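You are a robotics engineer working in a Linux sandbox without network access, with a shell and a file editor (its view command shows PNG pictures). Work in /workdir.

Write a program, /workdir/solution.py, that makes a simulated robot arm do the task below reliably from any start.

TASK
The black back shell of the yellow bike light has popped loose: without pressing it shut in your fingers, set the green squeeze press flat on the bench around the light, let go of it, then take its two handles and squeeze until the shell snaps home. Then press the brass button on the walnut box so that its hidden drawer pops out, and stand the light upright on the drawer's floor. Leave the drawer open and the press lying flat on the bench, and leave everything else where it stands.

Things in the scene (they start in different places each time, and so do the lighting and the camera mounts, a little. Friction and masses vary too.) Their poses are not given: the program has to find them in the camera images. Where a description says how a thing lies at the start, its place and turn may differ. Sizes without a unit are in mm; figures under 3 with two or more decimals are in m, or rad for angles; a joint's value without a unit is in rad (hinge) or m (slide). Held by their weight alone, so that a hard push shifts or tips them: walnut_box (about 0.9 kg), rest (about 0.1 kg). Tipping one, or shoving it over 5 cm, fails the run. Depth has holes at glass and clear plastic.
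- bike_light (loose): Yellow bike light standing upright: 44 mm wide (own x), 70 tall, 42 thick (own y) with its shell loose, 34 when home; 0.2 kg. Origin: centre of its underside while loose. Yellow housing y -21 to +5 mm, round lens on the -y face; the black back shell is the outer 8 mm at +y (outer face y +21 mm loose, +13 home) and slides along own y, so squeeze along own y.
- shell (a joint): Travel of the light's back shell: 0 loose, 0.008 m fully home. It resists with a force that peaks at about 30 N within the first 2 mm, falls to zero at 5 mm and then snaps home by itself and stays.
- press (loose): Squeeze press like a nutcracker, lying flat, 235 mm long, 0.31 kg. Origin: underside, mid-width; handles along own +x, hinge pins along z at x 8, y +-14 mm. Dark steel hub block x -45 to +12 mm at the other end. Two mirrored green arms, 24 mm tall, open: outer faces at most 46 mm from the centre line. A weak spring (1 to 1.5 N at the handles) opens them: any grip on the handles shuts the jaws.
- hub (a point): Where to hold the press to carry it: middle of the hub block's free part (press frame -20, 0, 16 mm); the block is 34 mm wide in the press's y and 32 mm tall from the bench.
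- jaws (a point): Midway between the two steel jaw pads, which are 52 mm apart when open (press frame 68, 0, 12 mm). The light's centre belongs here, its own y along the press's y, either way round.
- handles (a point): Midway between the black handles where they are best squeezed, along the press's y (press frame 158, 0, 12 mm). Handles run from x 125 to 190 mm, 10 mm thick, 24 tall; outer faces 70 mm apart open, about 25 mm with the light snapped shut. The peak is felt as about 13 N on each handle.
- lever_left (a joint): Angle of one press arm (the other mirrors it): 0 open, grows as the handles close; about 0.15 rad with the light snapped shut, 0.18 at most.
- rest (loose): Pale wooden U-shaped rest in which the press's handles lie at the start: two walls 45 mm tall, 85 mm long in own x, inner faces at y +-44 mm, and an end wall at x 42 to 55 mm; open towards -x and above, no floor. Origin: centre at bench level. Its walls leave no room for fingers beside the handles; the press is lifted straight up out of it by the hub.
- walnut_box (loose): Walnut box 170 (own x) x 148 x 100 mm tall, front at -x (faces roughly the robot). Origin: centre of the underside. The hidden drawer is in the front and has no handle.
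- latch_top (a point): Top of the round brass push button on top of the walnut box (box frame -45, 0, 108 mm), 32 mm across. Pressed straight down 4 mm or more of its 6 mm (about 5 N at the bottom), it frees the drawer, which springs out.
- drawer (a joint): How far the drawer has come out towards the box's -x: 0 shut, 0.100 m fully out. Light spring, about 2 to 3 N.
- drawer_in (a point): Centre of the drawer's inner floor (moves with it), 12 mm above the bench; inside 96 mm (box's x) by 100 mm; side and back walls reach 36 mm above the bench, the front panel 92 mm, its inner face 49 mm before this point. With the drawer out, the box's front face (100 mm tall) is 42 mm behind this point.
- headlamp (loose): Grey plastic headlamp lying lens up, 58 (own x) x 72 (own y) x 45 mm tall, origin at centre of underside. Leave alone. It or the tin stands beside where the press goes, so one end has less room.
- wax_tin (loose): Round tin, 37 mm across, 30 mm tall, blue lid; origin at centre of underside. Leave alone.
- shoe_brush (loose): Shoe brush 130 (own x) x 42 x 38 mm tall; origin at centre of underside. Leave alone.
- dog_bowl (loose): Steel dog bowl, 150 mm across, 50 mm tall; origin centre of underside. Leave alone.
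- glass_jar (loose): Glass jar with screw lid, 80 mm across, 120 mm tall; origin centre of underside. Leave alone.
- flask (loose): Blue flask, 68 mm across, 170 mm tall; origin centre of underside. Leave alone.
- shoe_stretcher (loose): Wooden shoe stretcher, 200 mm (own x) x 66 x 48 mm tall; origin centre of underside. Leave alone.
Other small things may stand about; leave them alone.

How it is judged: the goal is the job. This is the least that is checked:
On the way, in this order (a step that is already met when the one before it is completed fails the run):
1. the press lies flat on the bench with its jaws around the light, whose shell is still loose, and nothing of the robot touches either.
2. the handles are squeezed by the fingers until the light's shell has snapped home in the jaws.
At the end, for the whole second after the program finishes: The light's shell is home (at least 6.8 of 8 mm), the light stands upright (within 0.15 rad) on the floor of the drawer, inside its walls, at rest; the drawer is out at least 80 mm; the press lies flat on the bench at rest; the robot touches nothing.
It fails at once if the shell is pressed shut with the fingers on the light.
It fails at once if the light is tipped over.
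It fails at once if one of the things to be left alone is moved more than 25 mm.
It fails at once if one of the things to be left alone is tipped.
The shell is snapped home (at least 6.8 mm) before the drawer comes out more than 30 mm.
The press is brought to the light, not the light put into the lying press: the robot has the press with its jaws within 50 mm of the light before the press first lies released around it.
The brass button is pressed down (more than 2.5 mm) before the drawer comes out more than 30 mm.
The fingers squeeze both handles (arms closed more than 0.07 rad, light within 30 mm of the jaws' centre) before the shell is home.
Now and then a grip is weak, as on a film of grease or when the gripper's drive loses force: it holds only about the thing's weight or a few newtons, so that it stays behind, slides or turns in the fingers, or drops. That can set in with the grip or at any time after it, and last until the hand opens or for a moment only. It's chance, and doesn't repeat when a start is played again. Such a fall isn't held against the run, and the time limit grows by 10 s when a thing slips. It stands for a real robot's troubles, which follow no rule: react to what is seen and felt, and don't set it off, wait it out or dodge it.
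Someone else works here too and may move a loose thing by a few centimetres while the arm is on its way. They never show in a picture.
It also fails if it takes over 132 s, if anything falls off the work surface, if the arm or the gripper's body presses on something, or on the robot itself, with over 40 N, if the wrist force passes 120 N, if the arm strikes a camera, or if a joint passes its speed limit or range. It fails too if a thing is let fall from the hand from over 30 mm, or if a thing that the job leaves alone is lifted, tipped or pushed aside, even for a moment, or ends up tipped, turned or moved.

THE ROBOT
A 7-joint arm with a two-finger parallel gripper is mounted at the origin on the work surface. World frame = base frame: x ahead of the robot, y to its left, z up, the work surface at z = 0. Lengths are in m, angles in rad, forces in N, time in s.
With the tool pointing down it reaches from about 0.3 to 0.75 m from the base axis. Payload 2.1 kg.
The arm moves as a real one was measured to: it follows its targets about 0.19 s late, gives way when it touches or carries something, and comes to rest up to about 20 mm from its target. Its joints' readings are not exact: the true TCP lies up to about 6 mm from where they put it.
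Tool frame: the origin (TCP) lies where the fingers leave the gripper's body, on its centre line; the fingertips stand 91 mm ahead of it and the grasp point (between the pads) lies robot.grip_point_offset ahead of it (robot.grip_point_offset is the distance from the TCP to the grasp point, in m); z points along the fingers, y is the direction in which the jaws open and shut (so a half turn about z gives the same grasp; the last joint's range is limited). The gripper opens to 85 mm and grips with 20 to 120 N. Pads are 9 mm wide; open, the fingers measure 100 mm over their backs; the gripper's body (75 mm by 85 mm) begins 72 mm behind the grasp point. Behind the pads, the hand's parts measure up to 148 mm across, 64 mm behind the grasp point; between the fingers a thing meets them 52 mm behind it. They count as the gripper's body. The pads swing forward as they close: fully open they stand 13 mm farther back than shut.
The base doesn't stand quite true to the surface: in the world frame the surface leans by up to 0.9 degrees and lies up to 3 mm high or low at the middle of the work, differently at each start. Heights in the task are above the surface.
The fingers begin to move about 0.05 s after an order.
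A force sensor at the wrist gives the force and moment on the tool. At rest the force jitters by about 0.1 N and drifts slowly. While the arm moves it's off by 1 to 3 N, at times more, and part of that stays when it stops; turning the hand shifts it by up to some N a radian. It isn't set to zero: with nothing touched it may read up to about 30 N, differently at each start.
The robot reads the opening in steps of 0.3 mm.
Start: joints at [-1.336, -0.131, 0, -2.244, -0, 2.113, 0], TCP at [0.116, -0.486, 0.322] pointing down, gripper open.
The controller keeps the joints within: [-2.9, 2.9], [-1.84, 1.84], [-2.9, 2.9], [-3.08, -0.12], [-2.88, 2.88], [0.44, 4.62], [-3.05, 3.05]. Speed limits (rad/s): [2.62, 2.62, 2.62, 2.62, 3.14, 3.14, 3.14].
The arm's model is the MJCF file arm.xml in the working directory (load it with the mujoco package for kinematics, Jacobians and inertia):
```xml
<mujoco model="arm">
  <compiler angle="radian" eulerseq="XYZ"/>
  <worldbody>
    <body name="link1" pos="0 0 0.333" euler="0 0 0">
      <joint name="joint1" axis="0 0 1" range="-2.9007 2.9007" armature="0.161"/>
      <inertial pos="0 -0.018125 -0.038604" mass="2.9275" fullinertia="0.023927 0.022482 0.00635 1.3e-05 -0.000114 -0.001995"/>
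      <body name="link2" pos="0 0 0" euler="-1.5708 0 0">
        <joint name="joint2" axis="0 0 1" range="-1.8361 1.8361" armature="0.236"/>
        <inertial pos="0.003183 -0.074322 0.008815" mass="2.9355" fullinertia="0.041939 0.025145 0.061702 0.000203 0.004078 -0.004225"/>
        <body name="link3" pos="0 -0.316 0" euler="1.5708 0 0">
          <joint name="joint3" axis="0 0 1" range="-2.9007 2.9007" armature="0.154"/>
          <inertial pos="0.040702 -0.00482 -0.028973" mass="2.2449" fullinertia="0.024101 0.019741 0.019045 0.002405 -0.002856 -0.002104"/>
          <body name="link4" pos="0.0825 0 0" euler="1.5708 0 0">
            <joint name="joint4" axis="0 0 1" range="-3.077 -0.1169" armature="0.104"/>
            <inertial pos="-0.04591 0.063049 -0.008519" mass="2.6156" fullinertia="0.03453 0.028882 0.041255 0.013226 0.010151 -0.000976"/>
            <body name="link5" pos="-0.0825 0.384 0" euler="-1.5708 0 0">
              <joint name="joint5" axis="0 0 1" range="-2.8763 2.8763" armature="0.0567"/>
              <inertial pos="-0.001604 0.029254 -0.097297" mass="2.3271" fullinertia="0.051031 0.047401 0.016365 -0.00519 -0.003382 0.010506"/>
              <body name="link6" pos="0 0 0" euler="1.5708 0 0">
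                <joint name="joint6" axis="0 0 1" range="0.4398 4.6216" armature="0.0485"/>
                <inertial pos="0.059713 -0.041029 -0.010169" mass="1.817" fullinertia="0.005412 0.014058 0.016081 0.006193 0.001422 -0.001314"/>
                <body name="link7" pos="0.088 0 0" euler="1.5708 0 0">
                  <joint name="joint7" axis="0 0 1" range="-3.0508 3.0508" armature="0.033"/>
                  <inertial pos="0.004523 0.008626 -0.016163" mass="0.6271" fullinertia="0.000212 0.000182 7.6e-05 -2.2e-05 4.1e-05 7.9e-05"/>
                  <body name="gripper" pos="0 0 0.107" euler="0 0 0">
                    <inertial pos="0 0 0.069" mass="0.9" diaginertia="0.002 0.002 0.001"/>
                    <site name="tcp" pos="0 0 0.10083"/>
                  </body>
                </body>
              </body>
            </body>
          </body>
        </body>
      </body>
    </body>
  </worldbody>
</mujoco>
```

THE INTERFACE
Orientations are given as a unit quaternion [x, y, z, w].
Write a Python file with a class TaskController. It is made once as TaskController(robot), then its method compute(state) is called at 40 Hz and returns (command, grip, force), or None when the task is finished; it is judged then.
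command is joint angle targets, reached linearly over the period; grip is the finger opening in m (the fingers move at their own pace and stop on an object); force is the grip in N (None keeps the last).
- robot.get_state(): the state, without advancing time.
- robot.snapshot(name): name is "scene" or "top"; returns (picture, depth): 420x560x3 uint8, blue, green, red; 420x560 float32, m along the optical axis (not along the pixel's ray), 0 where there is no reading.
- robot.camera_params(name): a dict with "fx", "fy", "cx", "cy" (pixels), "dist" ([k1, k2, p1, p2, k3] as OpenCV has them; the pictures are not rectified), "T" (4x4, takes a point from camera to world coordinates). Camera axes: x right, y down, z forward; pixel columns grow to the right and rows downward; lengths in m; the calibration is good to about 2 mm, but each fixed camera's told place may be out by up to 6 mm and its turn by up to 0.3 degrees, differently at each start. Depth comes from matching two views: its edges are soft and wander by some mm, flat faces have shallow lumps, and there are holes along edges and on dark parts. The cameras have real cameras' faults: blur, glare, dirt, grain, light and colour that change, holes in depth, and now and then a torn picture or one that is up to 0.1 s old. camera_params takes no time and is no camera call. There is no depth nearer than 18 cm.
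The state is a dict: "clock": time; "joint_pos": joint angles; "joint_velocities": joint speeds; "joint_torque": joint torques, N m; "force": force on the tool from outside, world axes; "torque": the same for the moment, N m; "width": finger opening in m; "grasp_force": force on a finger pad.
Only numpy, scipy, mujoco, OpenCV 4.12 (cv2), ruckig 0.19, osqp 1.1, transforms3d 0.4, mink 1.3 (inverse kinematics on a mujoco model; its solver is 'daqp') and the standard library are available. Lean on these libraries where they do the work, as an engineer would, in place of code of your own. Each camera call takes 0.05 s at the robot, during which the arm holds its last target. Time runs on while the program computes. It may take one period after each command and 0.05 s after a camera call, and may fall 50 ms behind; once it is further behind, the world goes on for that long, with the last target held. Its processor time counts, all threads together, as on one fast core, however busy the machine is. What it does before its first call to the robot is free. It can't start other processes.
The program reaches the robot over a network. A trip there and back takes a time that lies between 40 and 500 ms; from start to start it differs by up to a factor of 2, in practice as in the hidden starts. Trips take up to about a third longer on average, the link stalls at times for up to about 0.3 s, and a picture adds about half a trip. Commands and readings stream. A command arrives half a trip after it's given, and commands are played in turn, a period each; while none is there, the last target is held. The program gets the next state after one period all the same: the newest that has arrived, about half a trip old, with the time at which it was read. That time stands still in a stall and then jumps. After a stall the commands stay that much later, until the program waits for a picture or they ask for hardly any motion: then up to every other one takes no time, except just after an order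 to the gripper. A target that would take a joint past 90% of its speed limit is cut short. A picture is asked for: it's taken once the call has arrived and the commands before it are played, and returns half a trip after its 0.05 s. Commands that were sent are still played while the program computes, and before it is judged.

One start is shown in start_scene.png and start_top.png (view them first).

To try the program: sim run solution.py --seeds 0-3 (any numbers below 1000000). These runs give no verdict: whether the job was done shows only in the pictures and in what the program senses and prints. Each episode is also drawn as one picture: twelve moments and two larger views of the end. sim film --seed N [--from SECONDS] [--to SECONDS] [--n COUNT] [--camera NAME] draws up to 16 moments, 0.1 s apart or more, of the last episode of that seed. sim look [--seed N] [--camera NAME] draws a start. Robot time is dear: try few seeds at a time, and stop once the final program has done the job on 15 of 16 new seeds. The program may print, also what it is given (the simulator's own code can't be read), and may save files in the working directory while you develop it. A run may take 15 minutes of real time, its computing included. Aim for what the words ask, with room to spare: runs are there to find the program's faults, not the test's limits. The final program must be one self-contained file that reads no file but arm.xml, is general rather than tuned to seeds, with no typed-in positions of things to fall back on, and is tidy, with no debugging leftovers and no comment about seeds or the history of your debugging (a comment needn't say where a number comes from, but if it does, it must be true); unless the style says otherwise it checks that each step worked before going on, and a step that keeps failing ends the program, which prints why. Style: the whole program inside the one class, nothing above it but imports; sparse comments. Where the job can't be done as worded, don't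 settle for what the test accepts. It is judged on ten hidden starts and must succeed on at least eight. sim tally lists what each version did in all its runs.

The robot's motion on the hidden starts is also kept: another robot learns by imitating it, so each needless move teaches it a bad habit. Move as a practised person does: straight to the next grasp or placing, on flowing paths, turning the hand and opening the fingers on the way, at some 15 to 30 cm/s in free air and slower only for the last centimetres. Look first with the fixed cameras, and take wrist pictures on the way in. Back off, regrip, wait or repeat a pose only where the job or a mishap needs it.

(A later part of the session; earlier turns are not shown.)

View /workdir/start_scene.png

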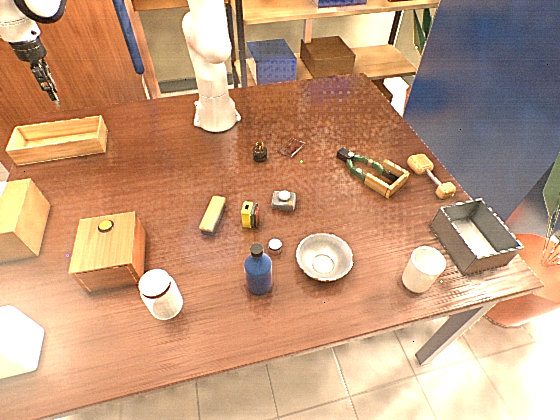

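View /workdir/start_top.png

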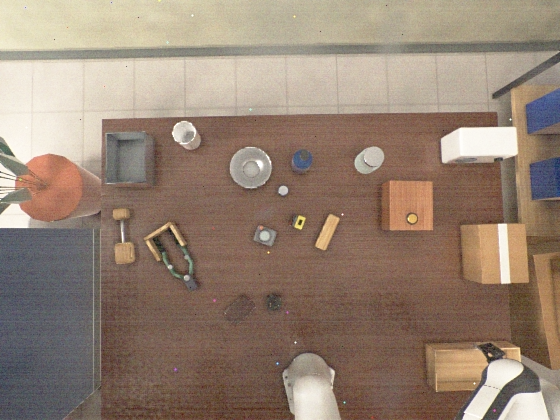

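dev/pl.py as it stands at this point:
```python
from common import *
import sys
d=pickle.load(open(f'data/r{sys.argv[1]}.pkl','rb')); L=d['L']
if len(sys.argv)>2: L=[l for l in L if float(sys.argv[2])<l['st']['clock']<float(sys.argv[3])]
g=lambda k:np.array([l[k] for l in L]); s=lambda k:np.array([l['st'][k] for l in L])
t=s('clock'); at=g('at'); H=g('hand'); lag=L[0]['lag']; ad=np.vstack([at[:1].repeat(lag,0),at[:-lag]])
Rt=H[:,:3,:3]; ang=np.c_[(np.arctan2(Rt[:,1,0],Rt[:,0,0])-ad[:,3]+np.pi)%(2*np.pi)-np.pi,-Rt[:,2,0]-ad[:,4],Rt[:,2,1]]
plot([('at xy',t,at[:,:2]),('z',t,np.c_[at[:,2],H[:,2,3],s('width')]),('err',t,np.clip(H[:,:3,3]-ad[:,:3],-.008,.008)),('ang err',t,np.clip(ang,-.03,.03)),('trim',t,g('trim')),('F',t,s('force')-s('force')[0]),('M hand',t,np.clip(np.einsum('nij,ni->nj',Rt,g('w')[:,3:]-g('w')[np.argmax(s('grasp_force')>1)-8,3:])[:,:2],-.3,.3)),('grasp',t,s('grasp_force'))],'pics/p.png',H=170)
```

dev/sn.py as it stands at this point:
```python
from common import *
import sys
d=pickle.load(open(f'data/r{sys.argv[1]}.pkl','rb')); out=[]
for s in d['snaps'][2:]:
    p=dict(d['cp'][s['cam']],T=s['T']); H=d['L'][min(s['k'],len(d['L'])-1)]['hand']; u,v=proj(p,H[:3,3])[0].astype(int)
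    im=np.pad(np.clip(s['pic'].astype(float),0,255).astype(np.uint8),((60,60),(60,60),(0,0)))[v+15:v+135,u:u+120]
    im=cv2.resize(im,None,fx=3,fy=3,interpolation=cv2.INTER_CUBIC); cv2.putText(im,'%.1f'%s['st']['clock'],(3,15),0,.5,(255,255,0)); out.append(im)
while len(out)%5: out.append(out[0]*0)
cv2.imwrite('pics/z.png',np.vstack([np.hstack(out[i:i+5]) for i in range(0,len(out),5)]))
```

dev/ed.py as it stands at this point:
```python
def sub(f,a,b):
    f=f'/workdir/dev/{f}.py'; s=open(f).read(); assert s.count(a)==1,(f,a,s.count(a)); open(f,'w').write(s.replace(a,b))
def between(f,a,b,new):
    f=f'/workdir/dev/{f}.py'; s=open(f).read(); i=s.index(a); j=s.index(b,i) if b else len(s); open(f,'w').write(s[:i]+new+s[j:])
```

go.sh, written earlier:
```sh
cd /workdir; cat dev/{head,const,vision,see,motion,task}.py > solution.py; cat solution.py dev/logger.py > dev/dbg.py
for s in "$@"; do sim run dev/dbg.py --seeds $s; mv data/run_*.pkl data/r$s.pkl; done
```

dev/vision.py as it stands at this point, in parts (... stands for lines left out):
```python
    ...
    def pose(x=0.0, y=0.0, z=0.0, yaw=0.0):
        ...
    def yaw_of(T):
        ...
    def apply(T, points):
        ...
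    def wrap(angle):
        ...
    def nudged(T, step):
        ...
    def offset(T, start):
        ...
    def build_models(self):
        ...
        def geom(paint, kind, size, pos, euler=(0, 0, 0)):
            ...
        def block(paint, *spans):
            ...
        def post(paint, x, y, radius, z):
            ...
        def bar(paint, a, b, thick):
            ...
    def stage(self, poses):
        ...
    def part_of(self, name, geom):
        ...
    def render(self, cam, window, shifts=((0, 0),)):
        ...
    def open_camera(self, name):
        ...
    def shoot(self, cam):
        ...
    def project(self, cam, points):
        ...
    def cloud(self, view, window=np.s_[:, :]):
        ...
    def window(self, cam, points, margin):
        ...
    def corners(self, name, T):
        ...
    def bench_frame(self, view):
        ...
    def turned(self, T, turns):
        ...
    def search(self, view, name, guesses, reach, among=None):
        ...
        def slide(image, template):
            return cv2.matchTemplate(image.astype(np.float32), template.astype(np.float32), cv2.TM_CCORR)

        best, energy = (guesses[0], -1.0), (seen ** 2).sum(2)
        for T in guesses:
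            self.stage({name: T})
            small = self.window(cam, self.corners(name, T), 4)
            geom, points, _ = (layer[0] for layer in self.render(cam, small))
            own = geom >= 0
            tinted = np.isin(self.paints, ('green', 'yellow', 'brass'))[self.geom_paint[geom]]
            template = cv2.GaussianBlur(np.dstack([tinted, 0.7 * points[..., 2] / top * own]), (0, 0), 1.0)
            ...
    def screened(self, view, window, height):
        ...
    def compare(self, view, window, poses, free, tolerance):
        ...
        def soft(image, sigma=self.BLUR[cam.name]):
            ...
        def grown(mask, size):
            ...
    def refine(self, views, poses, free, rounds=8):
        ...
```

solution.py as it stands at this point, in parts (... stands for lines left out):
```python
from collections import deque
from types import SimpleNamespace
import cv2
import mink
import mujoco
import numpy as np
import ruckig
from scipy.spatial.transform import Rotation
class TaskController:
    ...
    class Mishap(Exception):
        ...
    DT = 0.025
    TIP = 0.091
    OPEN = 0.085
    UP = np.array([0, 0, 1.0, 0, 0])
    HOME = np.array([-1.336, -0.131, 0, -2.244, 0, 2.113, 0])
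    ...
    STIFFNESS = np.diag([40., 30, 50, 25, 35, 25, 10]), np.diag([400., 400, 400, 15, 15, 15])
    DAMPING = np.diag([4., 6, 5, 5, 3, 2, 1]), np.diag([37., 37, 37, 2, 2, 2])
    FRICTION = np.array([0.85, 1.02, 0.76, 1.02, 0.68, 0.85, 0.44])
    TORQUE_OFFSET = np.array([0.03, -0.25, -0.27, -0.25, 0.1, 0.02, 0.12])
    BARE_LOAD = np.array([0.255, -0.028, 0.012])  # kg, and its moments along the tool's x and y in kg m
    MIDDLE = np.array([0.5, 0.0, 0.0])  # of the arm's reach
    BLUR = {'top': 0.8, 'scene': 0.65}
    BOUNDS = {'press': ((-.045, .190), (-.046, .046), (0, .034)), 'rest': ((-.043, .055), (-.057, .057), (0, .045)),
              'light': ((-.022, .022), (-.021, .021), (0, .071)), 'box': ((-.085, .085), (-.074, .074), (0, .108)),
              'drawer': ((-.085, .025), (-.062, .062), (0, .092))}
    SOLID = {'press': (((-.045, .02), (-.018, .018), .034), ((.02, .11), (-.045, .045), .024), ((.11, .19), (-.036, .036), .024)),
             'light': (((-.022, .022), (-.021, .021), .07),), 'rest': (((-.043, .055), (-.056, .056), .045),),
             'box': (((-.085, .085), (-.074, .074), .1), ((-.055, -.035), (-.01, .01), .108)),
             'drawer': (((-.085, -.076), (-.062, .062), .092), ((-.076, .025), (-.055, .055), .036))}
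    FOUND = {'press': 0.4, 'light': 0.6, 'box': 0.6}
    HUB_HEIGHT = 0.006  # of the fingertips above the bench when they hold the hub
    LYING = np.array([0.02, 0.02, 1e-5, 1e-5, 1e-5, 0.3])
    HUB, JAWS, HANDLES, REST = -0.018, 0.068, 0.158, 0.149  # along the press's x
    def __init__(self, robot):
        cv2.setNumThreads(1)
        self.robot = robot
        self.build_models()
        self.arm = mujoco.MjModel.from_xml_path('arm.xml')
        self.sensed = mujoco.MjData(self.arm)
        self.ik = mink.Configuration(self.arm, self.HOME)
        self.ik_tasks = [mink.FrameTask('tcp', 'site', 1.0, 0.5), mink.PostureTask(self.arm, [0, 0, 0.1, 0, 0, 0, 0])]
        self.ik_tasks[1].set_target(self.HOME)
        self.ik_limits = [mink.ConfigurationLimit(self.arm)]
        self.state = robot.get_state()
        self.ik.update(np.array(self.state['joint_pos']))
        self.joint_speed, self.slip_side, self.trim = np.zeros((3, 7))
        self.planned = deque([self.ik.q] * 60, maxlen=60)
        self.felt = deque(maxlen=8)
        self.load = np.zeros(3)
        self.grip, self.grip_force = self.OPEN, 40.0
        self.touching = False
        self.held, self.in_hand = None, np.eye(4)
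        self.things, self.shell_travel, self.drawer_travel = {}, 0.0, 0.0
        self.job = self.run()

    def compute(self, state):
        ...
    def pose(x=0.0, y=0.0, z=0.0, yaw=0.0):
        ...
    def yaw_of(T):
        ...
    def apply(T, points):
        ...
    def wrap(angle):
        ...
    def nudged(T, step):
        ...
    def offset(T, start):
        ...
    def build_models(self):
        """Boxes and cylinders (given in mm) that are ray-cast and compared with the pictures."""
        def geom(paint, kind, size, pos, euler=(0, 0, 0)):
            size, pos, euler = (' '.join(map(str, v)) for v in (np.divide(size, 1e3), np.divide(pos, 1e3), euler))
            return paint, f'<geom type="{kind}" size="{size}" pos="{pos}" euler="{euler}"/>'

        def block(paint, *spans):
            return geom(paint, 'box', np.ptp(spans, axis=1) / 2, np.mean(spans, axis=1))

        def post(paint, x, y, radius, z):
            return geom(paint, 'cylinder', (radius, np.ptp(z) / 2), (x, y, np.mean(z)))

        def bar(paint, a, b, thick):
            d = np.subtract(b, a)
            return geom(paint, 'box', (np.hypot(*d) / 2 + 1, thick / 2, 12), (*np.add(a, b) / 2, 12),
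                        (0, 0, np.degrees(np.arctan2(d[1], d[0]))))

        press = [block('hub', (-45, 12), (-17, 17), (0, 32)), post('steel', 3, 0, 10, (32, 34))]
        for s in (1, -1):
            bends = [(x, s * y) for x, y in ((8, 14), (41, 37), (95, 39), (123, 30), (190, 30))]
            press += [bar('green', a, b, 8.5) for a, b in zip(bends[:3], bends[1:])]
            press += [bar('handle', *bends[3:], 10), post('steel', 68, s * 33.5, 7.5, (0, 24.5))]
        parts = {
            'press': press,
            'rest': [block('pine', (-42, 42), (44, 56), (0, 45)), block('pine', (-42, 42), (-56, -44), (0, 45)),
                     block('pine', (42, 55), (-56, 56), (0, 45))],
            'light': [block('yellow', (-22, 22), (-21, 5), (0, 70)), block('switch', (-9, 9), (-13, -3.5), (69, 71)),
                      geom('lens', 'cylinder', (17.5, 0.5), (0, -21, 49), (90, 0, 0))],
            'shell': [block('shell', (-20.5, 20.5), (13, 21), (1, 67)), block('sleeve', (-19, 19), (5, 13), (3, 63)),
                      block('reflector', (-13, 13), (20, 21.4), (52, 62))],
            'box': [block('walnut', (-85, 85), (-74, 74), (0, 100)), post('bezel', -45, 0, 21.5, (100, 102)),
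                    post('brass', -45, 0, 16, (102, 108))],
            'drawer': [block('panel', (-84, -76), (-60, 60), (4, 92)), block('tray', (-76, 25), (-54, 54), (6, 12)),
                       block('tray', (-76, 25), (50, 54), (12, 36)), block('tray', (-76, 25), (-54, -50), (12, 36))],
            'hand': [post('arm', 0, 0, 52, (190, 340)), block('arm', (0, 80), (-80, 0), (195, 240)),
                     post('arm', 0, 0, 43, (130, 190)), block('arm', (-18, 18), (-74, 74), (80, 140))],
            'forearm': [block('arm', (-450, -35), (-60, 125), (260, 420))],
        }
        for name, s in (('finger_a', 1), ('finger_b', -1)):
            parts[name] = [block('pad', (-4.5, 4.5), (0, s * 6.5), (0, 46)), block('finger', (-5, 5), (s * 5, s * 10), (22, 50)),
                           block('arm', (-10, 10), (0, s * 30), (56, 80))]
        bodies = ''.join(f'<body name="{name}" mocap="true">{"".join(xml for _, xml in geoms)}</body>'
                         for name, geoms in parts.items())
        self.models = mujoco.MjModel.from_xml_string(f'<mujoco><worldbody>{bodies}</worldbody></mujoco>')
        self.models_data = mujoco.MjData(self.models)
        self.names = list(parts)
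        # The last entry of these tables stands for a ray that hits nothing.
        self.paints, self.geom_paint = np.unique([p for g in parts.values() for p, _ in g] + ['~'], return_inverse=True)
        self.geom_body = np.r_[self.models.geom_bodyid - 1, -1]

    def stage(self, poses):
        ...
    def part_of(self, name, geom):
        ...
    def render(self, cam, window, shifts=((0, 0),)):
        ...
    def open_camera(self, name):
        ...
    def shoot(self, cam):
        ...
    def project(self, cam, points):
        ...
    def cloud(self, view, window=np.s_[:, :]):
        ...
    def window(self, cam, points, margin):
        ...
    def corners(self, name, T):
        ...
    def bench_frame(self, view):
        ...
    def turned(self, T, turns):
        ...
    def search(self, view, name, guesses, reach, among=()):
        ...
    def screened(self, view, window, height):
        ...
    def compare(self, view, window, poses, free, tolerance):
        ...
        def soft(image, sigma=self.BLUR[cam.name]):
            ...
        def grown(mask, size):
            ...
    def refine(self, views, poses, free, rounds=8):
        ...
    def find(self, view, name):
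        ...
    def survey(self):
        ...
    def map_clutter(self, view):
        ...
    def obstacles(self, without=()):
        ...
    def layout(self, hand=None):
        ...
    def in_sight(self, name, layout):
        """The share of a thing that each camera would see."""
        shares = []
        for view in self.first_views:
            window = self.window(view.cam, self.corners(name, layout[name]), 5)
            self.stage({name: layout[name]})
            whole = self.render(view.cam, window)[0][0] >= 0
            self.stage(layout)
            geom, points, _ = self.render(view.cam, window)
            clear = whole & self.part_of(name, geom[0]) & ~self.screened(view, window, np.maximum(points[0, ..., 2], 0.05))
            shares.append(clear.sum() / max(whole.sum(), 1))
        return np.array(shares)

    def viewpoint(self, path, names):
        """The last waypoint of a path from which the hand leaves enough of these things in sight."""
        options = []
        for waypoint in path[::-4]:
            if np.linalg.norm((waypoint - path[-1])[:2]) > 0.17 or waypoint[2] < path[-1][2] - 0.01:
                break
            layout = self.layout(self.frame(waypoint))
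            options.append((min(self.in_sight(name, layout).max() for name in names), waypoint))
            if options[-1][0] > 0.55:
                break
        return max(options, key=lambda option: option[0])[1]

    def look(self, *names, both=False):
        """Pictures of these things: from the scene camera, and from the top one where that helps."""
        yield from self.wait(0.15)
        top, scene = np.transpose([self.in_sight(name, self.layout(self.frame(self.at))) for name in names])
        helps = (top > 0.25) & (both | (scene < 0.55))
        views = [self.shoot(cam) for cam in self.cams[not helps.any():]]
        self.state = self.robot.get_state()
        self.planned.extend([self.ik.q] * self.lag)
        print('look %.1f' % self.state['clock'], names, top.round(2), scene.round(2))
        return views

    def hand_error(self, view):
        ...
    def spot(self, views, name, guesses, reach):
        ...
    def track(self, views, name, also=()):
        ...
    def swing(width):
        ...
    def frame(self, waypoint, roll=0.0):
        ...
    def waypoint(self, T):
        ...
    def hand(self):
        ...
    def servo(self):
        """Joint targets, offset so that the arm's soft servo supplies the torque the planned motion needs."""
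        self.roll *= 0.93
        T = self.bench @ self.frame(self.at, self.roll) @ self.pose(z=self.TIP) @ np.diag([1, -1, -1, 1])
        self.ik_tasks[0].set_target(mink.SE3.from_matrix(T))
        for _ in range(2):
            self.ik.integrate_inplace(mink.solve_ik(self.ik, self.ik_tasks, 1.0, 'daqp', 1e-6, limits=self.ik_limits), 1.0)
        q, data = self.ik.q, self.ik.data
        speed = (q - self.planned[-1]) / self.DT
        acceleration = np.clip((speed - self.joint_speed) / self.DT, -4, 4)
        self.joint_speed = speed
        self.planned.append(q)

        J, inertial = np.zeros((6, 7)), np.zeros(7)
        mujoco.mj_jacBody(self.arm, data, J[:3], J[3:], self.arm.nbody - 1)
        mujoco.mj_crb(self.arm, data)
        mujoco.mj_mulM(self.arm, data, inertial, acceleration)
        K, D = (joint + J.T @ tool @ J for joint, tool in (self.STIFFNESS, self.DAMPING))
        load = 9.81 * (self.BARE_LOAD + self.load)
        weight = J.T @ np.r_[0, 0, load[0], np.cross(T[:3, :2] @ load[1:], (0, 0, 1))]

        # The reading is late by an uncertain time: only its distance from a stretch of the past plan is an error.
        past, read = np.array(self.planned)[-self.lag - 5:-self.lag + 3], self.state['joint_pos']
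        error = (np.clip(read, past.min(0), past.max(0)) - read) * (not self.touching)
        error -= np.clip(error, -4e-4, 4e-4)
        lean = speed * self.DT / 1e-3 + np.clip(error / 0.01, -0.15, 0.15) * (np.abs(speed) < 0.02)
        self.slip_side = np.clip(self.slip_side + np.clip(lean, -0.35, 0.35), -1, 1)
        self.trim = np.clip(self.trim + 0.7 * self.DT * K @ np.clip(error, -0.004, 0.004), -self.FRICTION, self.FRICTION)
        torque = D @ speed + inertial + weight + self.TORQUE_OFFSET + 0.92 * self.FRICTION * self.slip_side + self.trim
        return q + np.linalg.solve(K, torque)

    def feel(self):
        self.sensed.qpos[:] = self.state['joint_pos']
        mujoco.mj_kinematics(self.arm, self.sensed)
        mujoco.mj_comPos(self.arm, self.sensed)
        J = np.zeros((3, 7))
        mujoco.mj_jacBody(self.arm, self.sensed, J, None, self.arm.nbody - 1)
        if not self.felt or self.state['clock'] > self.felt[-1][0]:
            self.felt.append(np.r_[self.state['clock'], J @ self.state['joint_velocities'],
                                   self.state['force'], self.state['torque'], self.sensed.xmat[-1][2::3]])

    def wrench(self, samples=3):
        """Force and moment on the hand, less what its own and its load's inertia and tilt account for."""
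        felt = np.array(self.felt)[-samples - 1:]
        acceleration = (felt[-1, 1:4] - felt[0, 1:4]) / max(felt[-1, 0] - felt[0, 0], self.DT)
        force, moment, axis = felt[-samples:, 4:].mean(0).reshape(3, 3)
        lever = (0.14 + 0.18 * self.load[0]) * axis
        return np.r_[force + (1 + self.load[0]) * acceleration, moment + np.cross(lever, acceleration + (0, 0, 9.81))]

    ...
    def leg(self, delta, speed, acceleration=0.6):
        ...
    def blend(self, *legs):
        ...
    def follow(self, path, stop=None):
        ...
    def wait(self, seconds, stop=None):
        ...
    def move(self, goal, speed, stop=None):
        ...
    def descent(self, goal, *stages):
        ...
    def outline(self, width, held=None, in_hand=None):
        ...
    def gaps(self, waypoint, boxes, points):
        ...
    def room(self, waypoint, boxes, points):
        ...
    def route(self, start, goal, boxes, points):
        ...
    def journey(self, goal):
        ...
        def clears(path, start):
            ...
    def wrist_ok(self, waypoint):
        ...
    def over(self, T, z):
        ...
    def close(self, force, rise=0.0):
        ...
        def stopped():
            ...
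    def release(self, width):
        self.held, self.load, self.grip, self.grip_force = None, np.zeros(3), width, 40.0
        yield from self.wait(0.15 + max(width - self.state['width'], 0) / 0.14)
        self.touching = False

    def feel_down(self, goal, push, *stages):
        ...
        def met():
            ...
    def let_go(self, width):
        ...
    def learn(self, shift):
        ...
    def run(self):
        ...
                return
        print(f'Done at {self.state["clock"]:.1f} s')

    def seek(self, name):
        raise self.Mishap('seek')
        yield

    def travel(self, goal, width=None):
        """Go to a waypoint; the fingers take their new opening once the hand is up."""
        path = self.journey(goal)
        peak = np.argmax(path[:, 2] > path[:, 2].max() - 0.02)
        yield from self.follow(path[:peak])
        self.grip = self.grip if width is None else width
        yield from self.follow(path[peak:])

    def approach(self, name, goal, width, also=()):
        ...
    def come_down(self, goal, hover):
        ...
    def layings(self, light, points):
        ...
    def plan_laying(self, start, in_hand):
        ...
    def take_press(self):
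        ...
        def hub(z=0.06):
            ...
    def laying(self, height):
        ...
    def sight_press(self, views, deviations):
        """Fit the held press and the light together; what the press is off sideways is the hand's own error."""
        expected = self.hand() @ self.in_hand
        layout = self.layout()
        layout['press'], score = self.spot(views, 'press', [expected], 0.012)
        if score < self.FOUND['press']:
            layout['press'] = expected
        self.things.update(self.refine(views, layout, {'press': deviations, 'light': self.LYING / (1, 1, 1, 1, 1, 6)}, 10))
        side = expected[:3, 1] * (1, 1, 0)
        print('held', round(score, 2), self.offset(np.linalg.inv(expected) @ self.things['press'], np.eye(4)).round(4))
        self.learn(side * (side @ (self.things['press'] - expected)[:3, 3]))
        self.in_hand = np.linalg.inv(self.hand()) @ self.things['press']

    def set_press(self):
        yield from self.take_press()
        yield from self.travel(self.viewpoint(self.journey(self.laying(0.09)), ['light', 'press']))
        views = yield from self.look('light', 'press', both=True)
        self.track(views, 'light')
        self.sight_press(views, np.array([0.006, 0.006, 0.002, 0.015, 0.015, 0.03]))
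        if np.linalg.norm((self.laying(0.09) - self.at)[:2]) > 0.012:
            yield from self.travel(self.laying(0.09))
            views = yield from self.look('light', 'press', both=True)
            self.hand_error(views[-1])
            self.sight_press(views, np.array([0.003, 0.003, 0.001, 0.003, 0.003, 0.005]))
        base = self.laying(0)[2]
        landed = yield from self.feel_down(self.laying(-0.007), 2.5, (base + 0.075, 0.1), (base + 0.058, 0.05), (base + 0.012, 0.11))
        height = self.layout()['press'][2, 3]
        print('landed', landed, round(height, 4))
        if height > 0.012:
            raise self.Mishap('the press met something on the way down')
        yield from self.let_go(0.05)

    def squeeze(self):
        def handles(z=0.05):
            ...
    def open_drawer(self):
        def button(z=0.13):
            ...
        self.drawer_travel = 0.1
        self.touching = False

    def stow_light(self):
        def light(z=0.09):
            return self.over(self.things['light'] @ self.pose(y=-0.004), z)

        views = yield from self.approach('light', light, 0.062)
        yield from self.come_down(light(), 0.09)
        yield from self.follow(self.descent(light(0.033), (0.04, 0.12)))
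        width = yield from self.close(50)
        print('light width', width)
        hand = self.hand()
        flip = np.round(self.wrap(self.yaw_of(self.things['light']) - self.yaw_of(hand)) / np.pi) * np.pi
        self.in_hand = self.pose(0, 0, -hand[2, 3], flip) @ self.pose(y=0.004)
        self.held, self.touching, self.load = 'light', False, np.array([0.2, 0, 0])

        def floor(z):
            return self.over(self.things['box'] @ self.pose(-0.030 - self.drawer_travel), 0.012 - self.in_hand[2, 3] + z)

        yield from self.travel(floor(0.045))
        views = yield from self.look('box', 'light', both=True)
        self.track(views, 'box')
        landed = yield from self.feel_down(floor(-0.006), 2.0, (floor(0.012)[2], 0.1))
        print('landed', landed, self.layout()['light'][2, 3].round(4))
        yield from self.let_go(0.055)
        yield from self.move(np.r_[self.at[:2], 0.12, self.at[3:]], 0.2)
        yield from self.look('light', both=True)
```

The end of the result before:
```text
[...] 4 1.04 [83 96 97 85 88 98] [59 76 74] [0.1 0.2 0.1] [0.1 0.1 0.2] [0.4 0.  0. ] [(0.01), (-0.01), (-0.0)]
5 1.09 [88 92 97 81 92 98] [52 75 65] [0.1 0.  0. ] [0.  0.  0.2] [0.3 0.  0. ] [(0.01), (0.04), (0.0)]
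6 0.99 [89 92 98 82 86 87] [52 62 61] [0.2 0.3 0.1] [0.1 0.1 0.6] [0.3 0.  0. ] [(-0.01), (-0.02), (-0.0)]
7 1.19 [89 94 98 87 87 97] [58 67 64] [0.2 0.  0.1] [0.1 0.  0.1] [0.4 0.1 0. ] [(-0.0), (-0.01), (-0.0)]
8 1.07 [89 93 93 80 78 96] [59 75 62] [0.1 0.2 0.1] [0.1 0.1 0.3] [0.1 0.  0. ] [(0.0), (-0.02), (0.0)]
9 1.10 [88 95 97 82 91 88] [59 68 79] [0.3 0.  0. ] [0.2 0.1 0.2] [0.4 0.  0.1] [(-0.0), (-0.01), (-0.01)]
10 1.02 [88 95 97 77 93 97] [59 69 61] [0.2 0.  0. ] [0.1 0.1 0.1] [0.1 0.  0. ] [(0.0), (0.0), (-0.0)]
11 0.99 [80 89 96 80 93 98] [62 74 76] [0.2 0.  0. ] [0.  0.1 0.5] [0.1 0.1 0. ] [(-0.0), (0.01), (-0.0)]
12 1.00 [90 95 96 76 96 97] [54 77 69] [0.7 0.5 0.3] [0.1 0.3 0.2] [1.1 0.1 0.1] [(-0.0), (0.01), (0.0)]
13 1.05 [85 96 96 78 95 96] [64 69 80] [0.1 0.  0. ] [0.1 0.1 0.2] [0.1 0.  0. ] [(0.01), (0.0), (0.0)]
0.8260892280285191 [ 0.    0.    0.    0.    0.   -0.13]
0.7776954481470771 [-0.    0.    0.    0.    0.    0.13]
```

```bash
cd /workdir; sed -i "s/FOUND = .*/FOUND = {'press': 0.55, 'light': 0.6, 'box': 0.75}/" dev/const.py; bash dev/go.sh 3; python dev/pl.py 3; python dev/sn.py 3
```

View /workdir/pics/z.png

View /workdir/pics/p.png

```text
seed 3: ran (15.26 s, 1.45 s of it while the program computed)
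  peaks (forces smoothed over 0.04 s; joint_speed as a share of its limit): {'wrist_N': 8.56, 'joint_speed': 0.34}
  printed:
    plan 1.81 room 0.018 [ 0.068 -0.     0.     3.142 -0.   ] 0.158 flip 0 turn 2.68
    look 4.2 ('press',) [0.7] [0.81]
    track press 0.79 0.79 [-0.     -0.0001 -0.0046]
    hand error 0.0 0.83609647
    look 10.2 ('light', 'press') [0.   0.09] [0.59 0.77]
    10.2 s, set_press: the light is not where it was (0.59)
    10.2 s, set_press: seek
    plan 1.81 room 0.018 [ 0.068 -0.     0.     3.142 -0.   ] 0.158 flip 0 turn 2.68
    look 13.8 ('press',) [0.69] [1.]
    13.8 s, set_press: the press is not where it was (0.13)
    13.8 s, set_press: seek
    Giving up: seek
seed 3 drawn, picture: /workdir/pics/film_21_3.png
1 run
```

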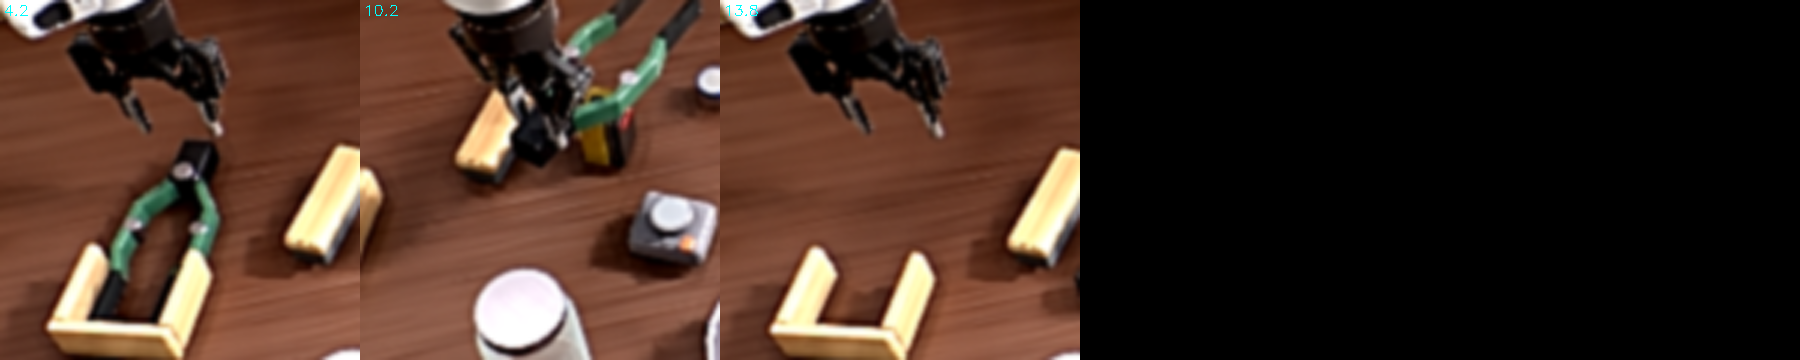

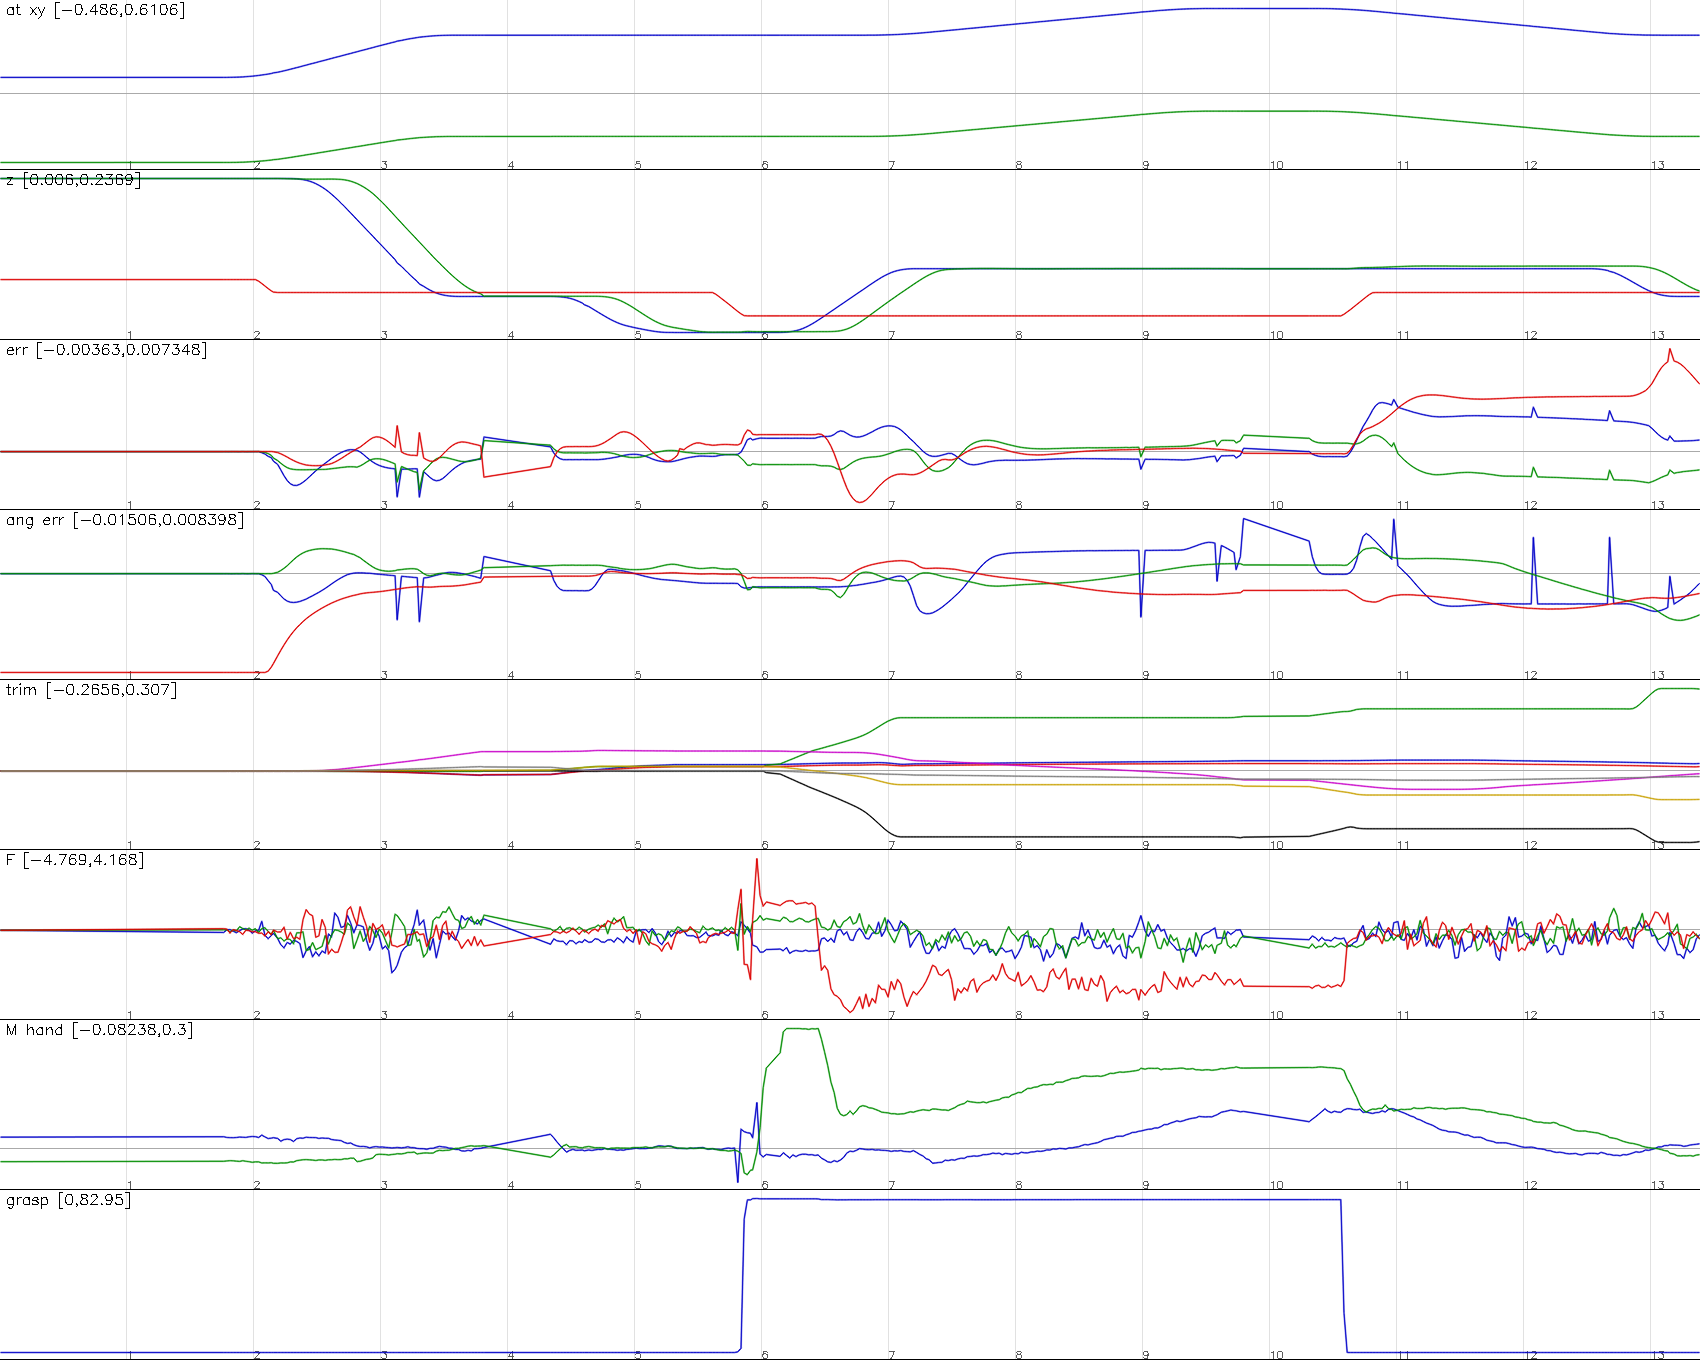

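```bash
cd /workdir/dev; export OMP_NUM_THREADS=1 OPENBLAS_NUM_THREADS=1; python - <<'E'
from ed import *
sub('vision',"tinted = np.isin(self.paints, ('green', 'yellow', 'brass'))[self.geom_paint[geom]]\n            template = cv2.GaussianBlur(np.dstack([tinted,","template = cv2.GaussianBlur(np.dstack([self.geom_tinted[geom],")
sub('vision',"        self.geom_body =","        self.geom_tinted = np.isin(self.paints, ('green', 'yellow', 'brass'))[self.geom_paint]\n        self.geom_body =")
between('see',"            whole = self.render","        return np.array(shares)","""            geom = self.render(view.cam, window)[0][0]
            worth = np.where(self.geom_tinted[geom], 1, 0.2 * (geom >= 0))
            self.stage(layout)
            front, points, _ = (layer[0] for layer in self.render(view.cam, window))
            hidden = cv2.dilate(((front >= 0) & ~self.part_of(name, front)).astype(np.uint8), np.ones((2, 2))) > 0
            hidden |= self.screened(view, window, np.maximum(points[..., 2], 0.05))
            shares.append(worth[~hidden].sum() / max(worth.sum(), 1))
""")
sub('see',"> 0.17 or","> 0.2 or")
sub('see',"layout).max() for name in names), waypoint))\n            if options[-1][0] > 0.55:","layout).max() / self.ENOUGH[name] for name in names), waypoint))\n            if options[-1][0] > 1:")
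sub('see',"(both | (scene < 0.55))","(both | (scene < [self.ENOUGH[name] for name in names]))")
sub('const',"    FOUND =","    ENOUGH = {'press': 0.55, 'light': 0.75, 'box': 0.5, 'drawer': 0.5}  # share of a thing that must be in sight\n    FOUND =")
sub('motion',"self.sensed.xmat[-1][2::3]])","self.sensed.xmat[-1].reshape(3, 3) @ lever])")
sub('motion',"        if not self.felt or","        lever = (0.003, 0.005, 0.14 + 0.18 * self.load[0])  # first moment of the mass below the sensor\n        if not self.felt or")
sub('motion',"""        force, moment, axis = felt[-samples:, 4:].mean(0).reshape(3, 3)
        lever = (0.14 + 0.18 * self.load[0]) * axis
""","""        force, moment, lever = felt[-samples:, 4:].mean(0).reshape(3, 3)
""")
sub('motion',"""        error = (np.clip(read, past.min(0), past.max(0)) - read) * (not self.touching)
""","""        self.free_for = 0 if self.touching else self.free_for + 1
        error = (np.clip(read, past.min(0), past.max(0)) - read) * (self.free_for > self.lag + 10)
""")
sub('const',"self.touching = False\n","self.touching, self.free_for = False, 0\n")
sub('const',"        self.job =","        self.done = False\n        self.job =")
between('task',"    def run(","    def travel","""    def next_step(self):
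        if not self.things:
            return self.survey
        if not self.shell_travel:
            return self.squeeze if self.press_is_set() else self.set_press
        return self.open_drawer if self.drawer_travel < 0.08 else self.stow_light

    def run(self):
        failures, lost = {}, ()
        while not self.done:
            step = self.next_step()
            try:
                for name in lost:
                    yield from self.seek(name)
                lost = ()
                step = self.next_step()
                yield from step() or ()
            except self.Mishap as mishap:
                reason, *lost = mishap.args
                failures[step] = failures.get(step, 0) + 1
                print(f'{self.state["clock"]:.1f} s, {step.__name__}: {reason}')
                if failures[step] == 5:
                    print(f'Giving up: {step.__name__} keeps failing')
                    return
        print(f'Done at {self.state["clock"]:.1f} s')

    def seek(self, name):
        \"\"\"Draw the arm back out of the top camera's view and find a lost thing anew.\"\"\"
        yield from self.travel(np.r_[self.at[:2] * 0.3 / np.hypot(*self.at[:2]), max(self.at[2], 0.14), self.at[3:]])
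        yield from self.wait(0.15)
        views = [self.shoot(cam) for cam in self.cams]
        self.things[name] = self.find(views[0], name)
        deviations = np.array([0.02, 0.02, 0.01, 0.1, 0.1, 0.3]) if name == 'press' else self.LYING
        self.things.update(self.refine(views, self.layout(), {name: deviations}, 12))

    def press_is_set(self):
        press = self.things['press']
        x, y, _, turn, _ = self.waypoint(np.linalg.inv(press) @ self.things['light'])
        return (not self.held and abs(x - self.JAWS) < 0.016 and abs(y) < 0.011 and abs(np.sin(turn)) < 0.3
                and self.corners('press', press)[:, 2].max() < 0.045)

    def load_watch(self):
        \"\"\"A test that comes true when the fingers have lost their load, or the press has swung down in them.\"\"\"
        usual, count = 0.09, 0

        def slipped():
            nonlocal usual, count
            if self.state['width'] < 0.024:
                return True
            count += self.held == 'press' and self.hand()[2, 3] > 0.02
            if count < 6:
                return False
            moment = (self.wrench(6) - self.empty)[3:] @ self.layout()['press'][:3, 1]
            usual += (moment - usual) * 0.03
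            return moment < usual - 0.05

        return slipped

    def carry(self, goal):
        if (yield from self.follow(self.journey(goal), self.load_watch())):
            print('SLIP?')
            raise RuntimeError('slip')

""")
between('task',"    def set_press","        base = self.laying(0)","""    def set_press(self):
        if not self.held:
            yield from self.take_press()
        yield from self.carry(self.viewpoint(self.journey(self.laying(0.09)), ['light', 'press']))
        views = yield from self.look('light', 'press', both=True)
        self.track(views, 'light')
        self.sight_press(views, np.array([0.006, 0.006, 0.002, 0.015, 0.015, 0.03]))
        if np.linalg.norm((self.laying(0.09) - self.at)[:2]) > 0.012:
            yield from self.carry(self.laying(0.09))
            views = yield from self.look('light', 'press', both=True)
            self.hand_error(views[-1])
            self.sight_press(views, np.array([0.003, 0.003, 0.001, 0.003, 0.003, 0.005]))
""")
sub('task',"yield from self.travel(floor(0.045))","yield from self.carry(floor(0.045))")
sub('task',"        yield from self.look('light', both=True)\n","        yield from self.look('light', both=True)\n        self.done = True\n")
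sub('task',"""        views = yield from self.approach('light', light, 0.062)
""","""        views = yield from self.approach('light', light, 0.062)
        self.shoot(self.cams[0])
""")
sub('task',"""        self.things.update(self.refine(views, layout, {'press': deviations, 'light': self.LYING / (1, 1, 1, 1, 1, 6)}, 10))
""","""        before = self.things['light']
        self.things.update(self.refine(views, layout, {'press': deviations, 'light': self.LYING / (1, 1, 1, 1, 1, 6)}, 10))
        print('light', self.offset(self.things['light'], before)[[0, 1, 5]].round(4))
""")
E
cd ..; bash dev/go.sh 3; python dev/pl.py 3; python dev/sn.py 3
```

View /workdir/pics/z.png

View /workdir/pics/p.png

```text
seed 3: ran (15.33 s, 1.55 s of it while the program computed)
  peaks (forces smoothed over 0.04 s; joint_speed as a share of its limit): {'wrist_N': 8.54, 'joint_speed': 0.34}
  printed:
    plan 1.81 room 0.018 [ 0.068 -0.     0.     3.142 -0.   ] 0.158 flip 0 turn 2.68
    look 4.0 ('press',) [0.84] [0.8]
    track press 0.78 0.78 [-0.     -0.     -0.0048]
    hand error 0.0 0.8337218
    look 9.9 ('light', 'press') [0.93 0.47] [0.61 0.93]
    track light 0.82 0.82 [ 0.0005  0.0002 -0.0396]
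    light [ 0.0003 -0.0004  0.0125]
    held 0.83 [ 0.0049  0.0007  0.0002  0.0149 -0.007  -0.006 ]
    look 12.1 ('light', 'press') [0. 0.] [0.17 0.33]
    hand error -5.5 0.33780232
    light [0.0132 0.0004 0.0625]
    held 0.61 [-0.0001 -0.0003  0.0005 -0.0015 -0.0009 -0.0011]
    landed True 0.0688
    13.6 s, set_press: the press met something on the way down
    SLIP?
    Traceback (most recent call last):
      File "/workdir/dev/dbg.py", line 1005, in compute
        try: r=Base.compute(s,st)
               ~~~~~~~~~~~~^^^^^^
      File "/workdir/dev/dbg.py", line 77, in compute
        next(self.job)
        ~~~~^^^^^^^^^^
      File "/workdir/dev/dbg.py", line 768, in run
        yield from step() or ()
      File "/workdir/dev/dbg.py", line 923, in set_press
        yield from self.carry(self.viewpoint(self.journey(self.laying(0.09)), ['light', 'press']))
      File "/workdir/dev/dbg.py", line 813, in carry
        raise RuntimeError('slip')
    RuntimeError: slip
seed 3 drawn, picture: /workdir/pics/film_22_3.png
1 run
```

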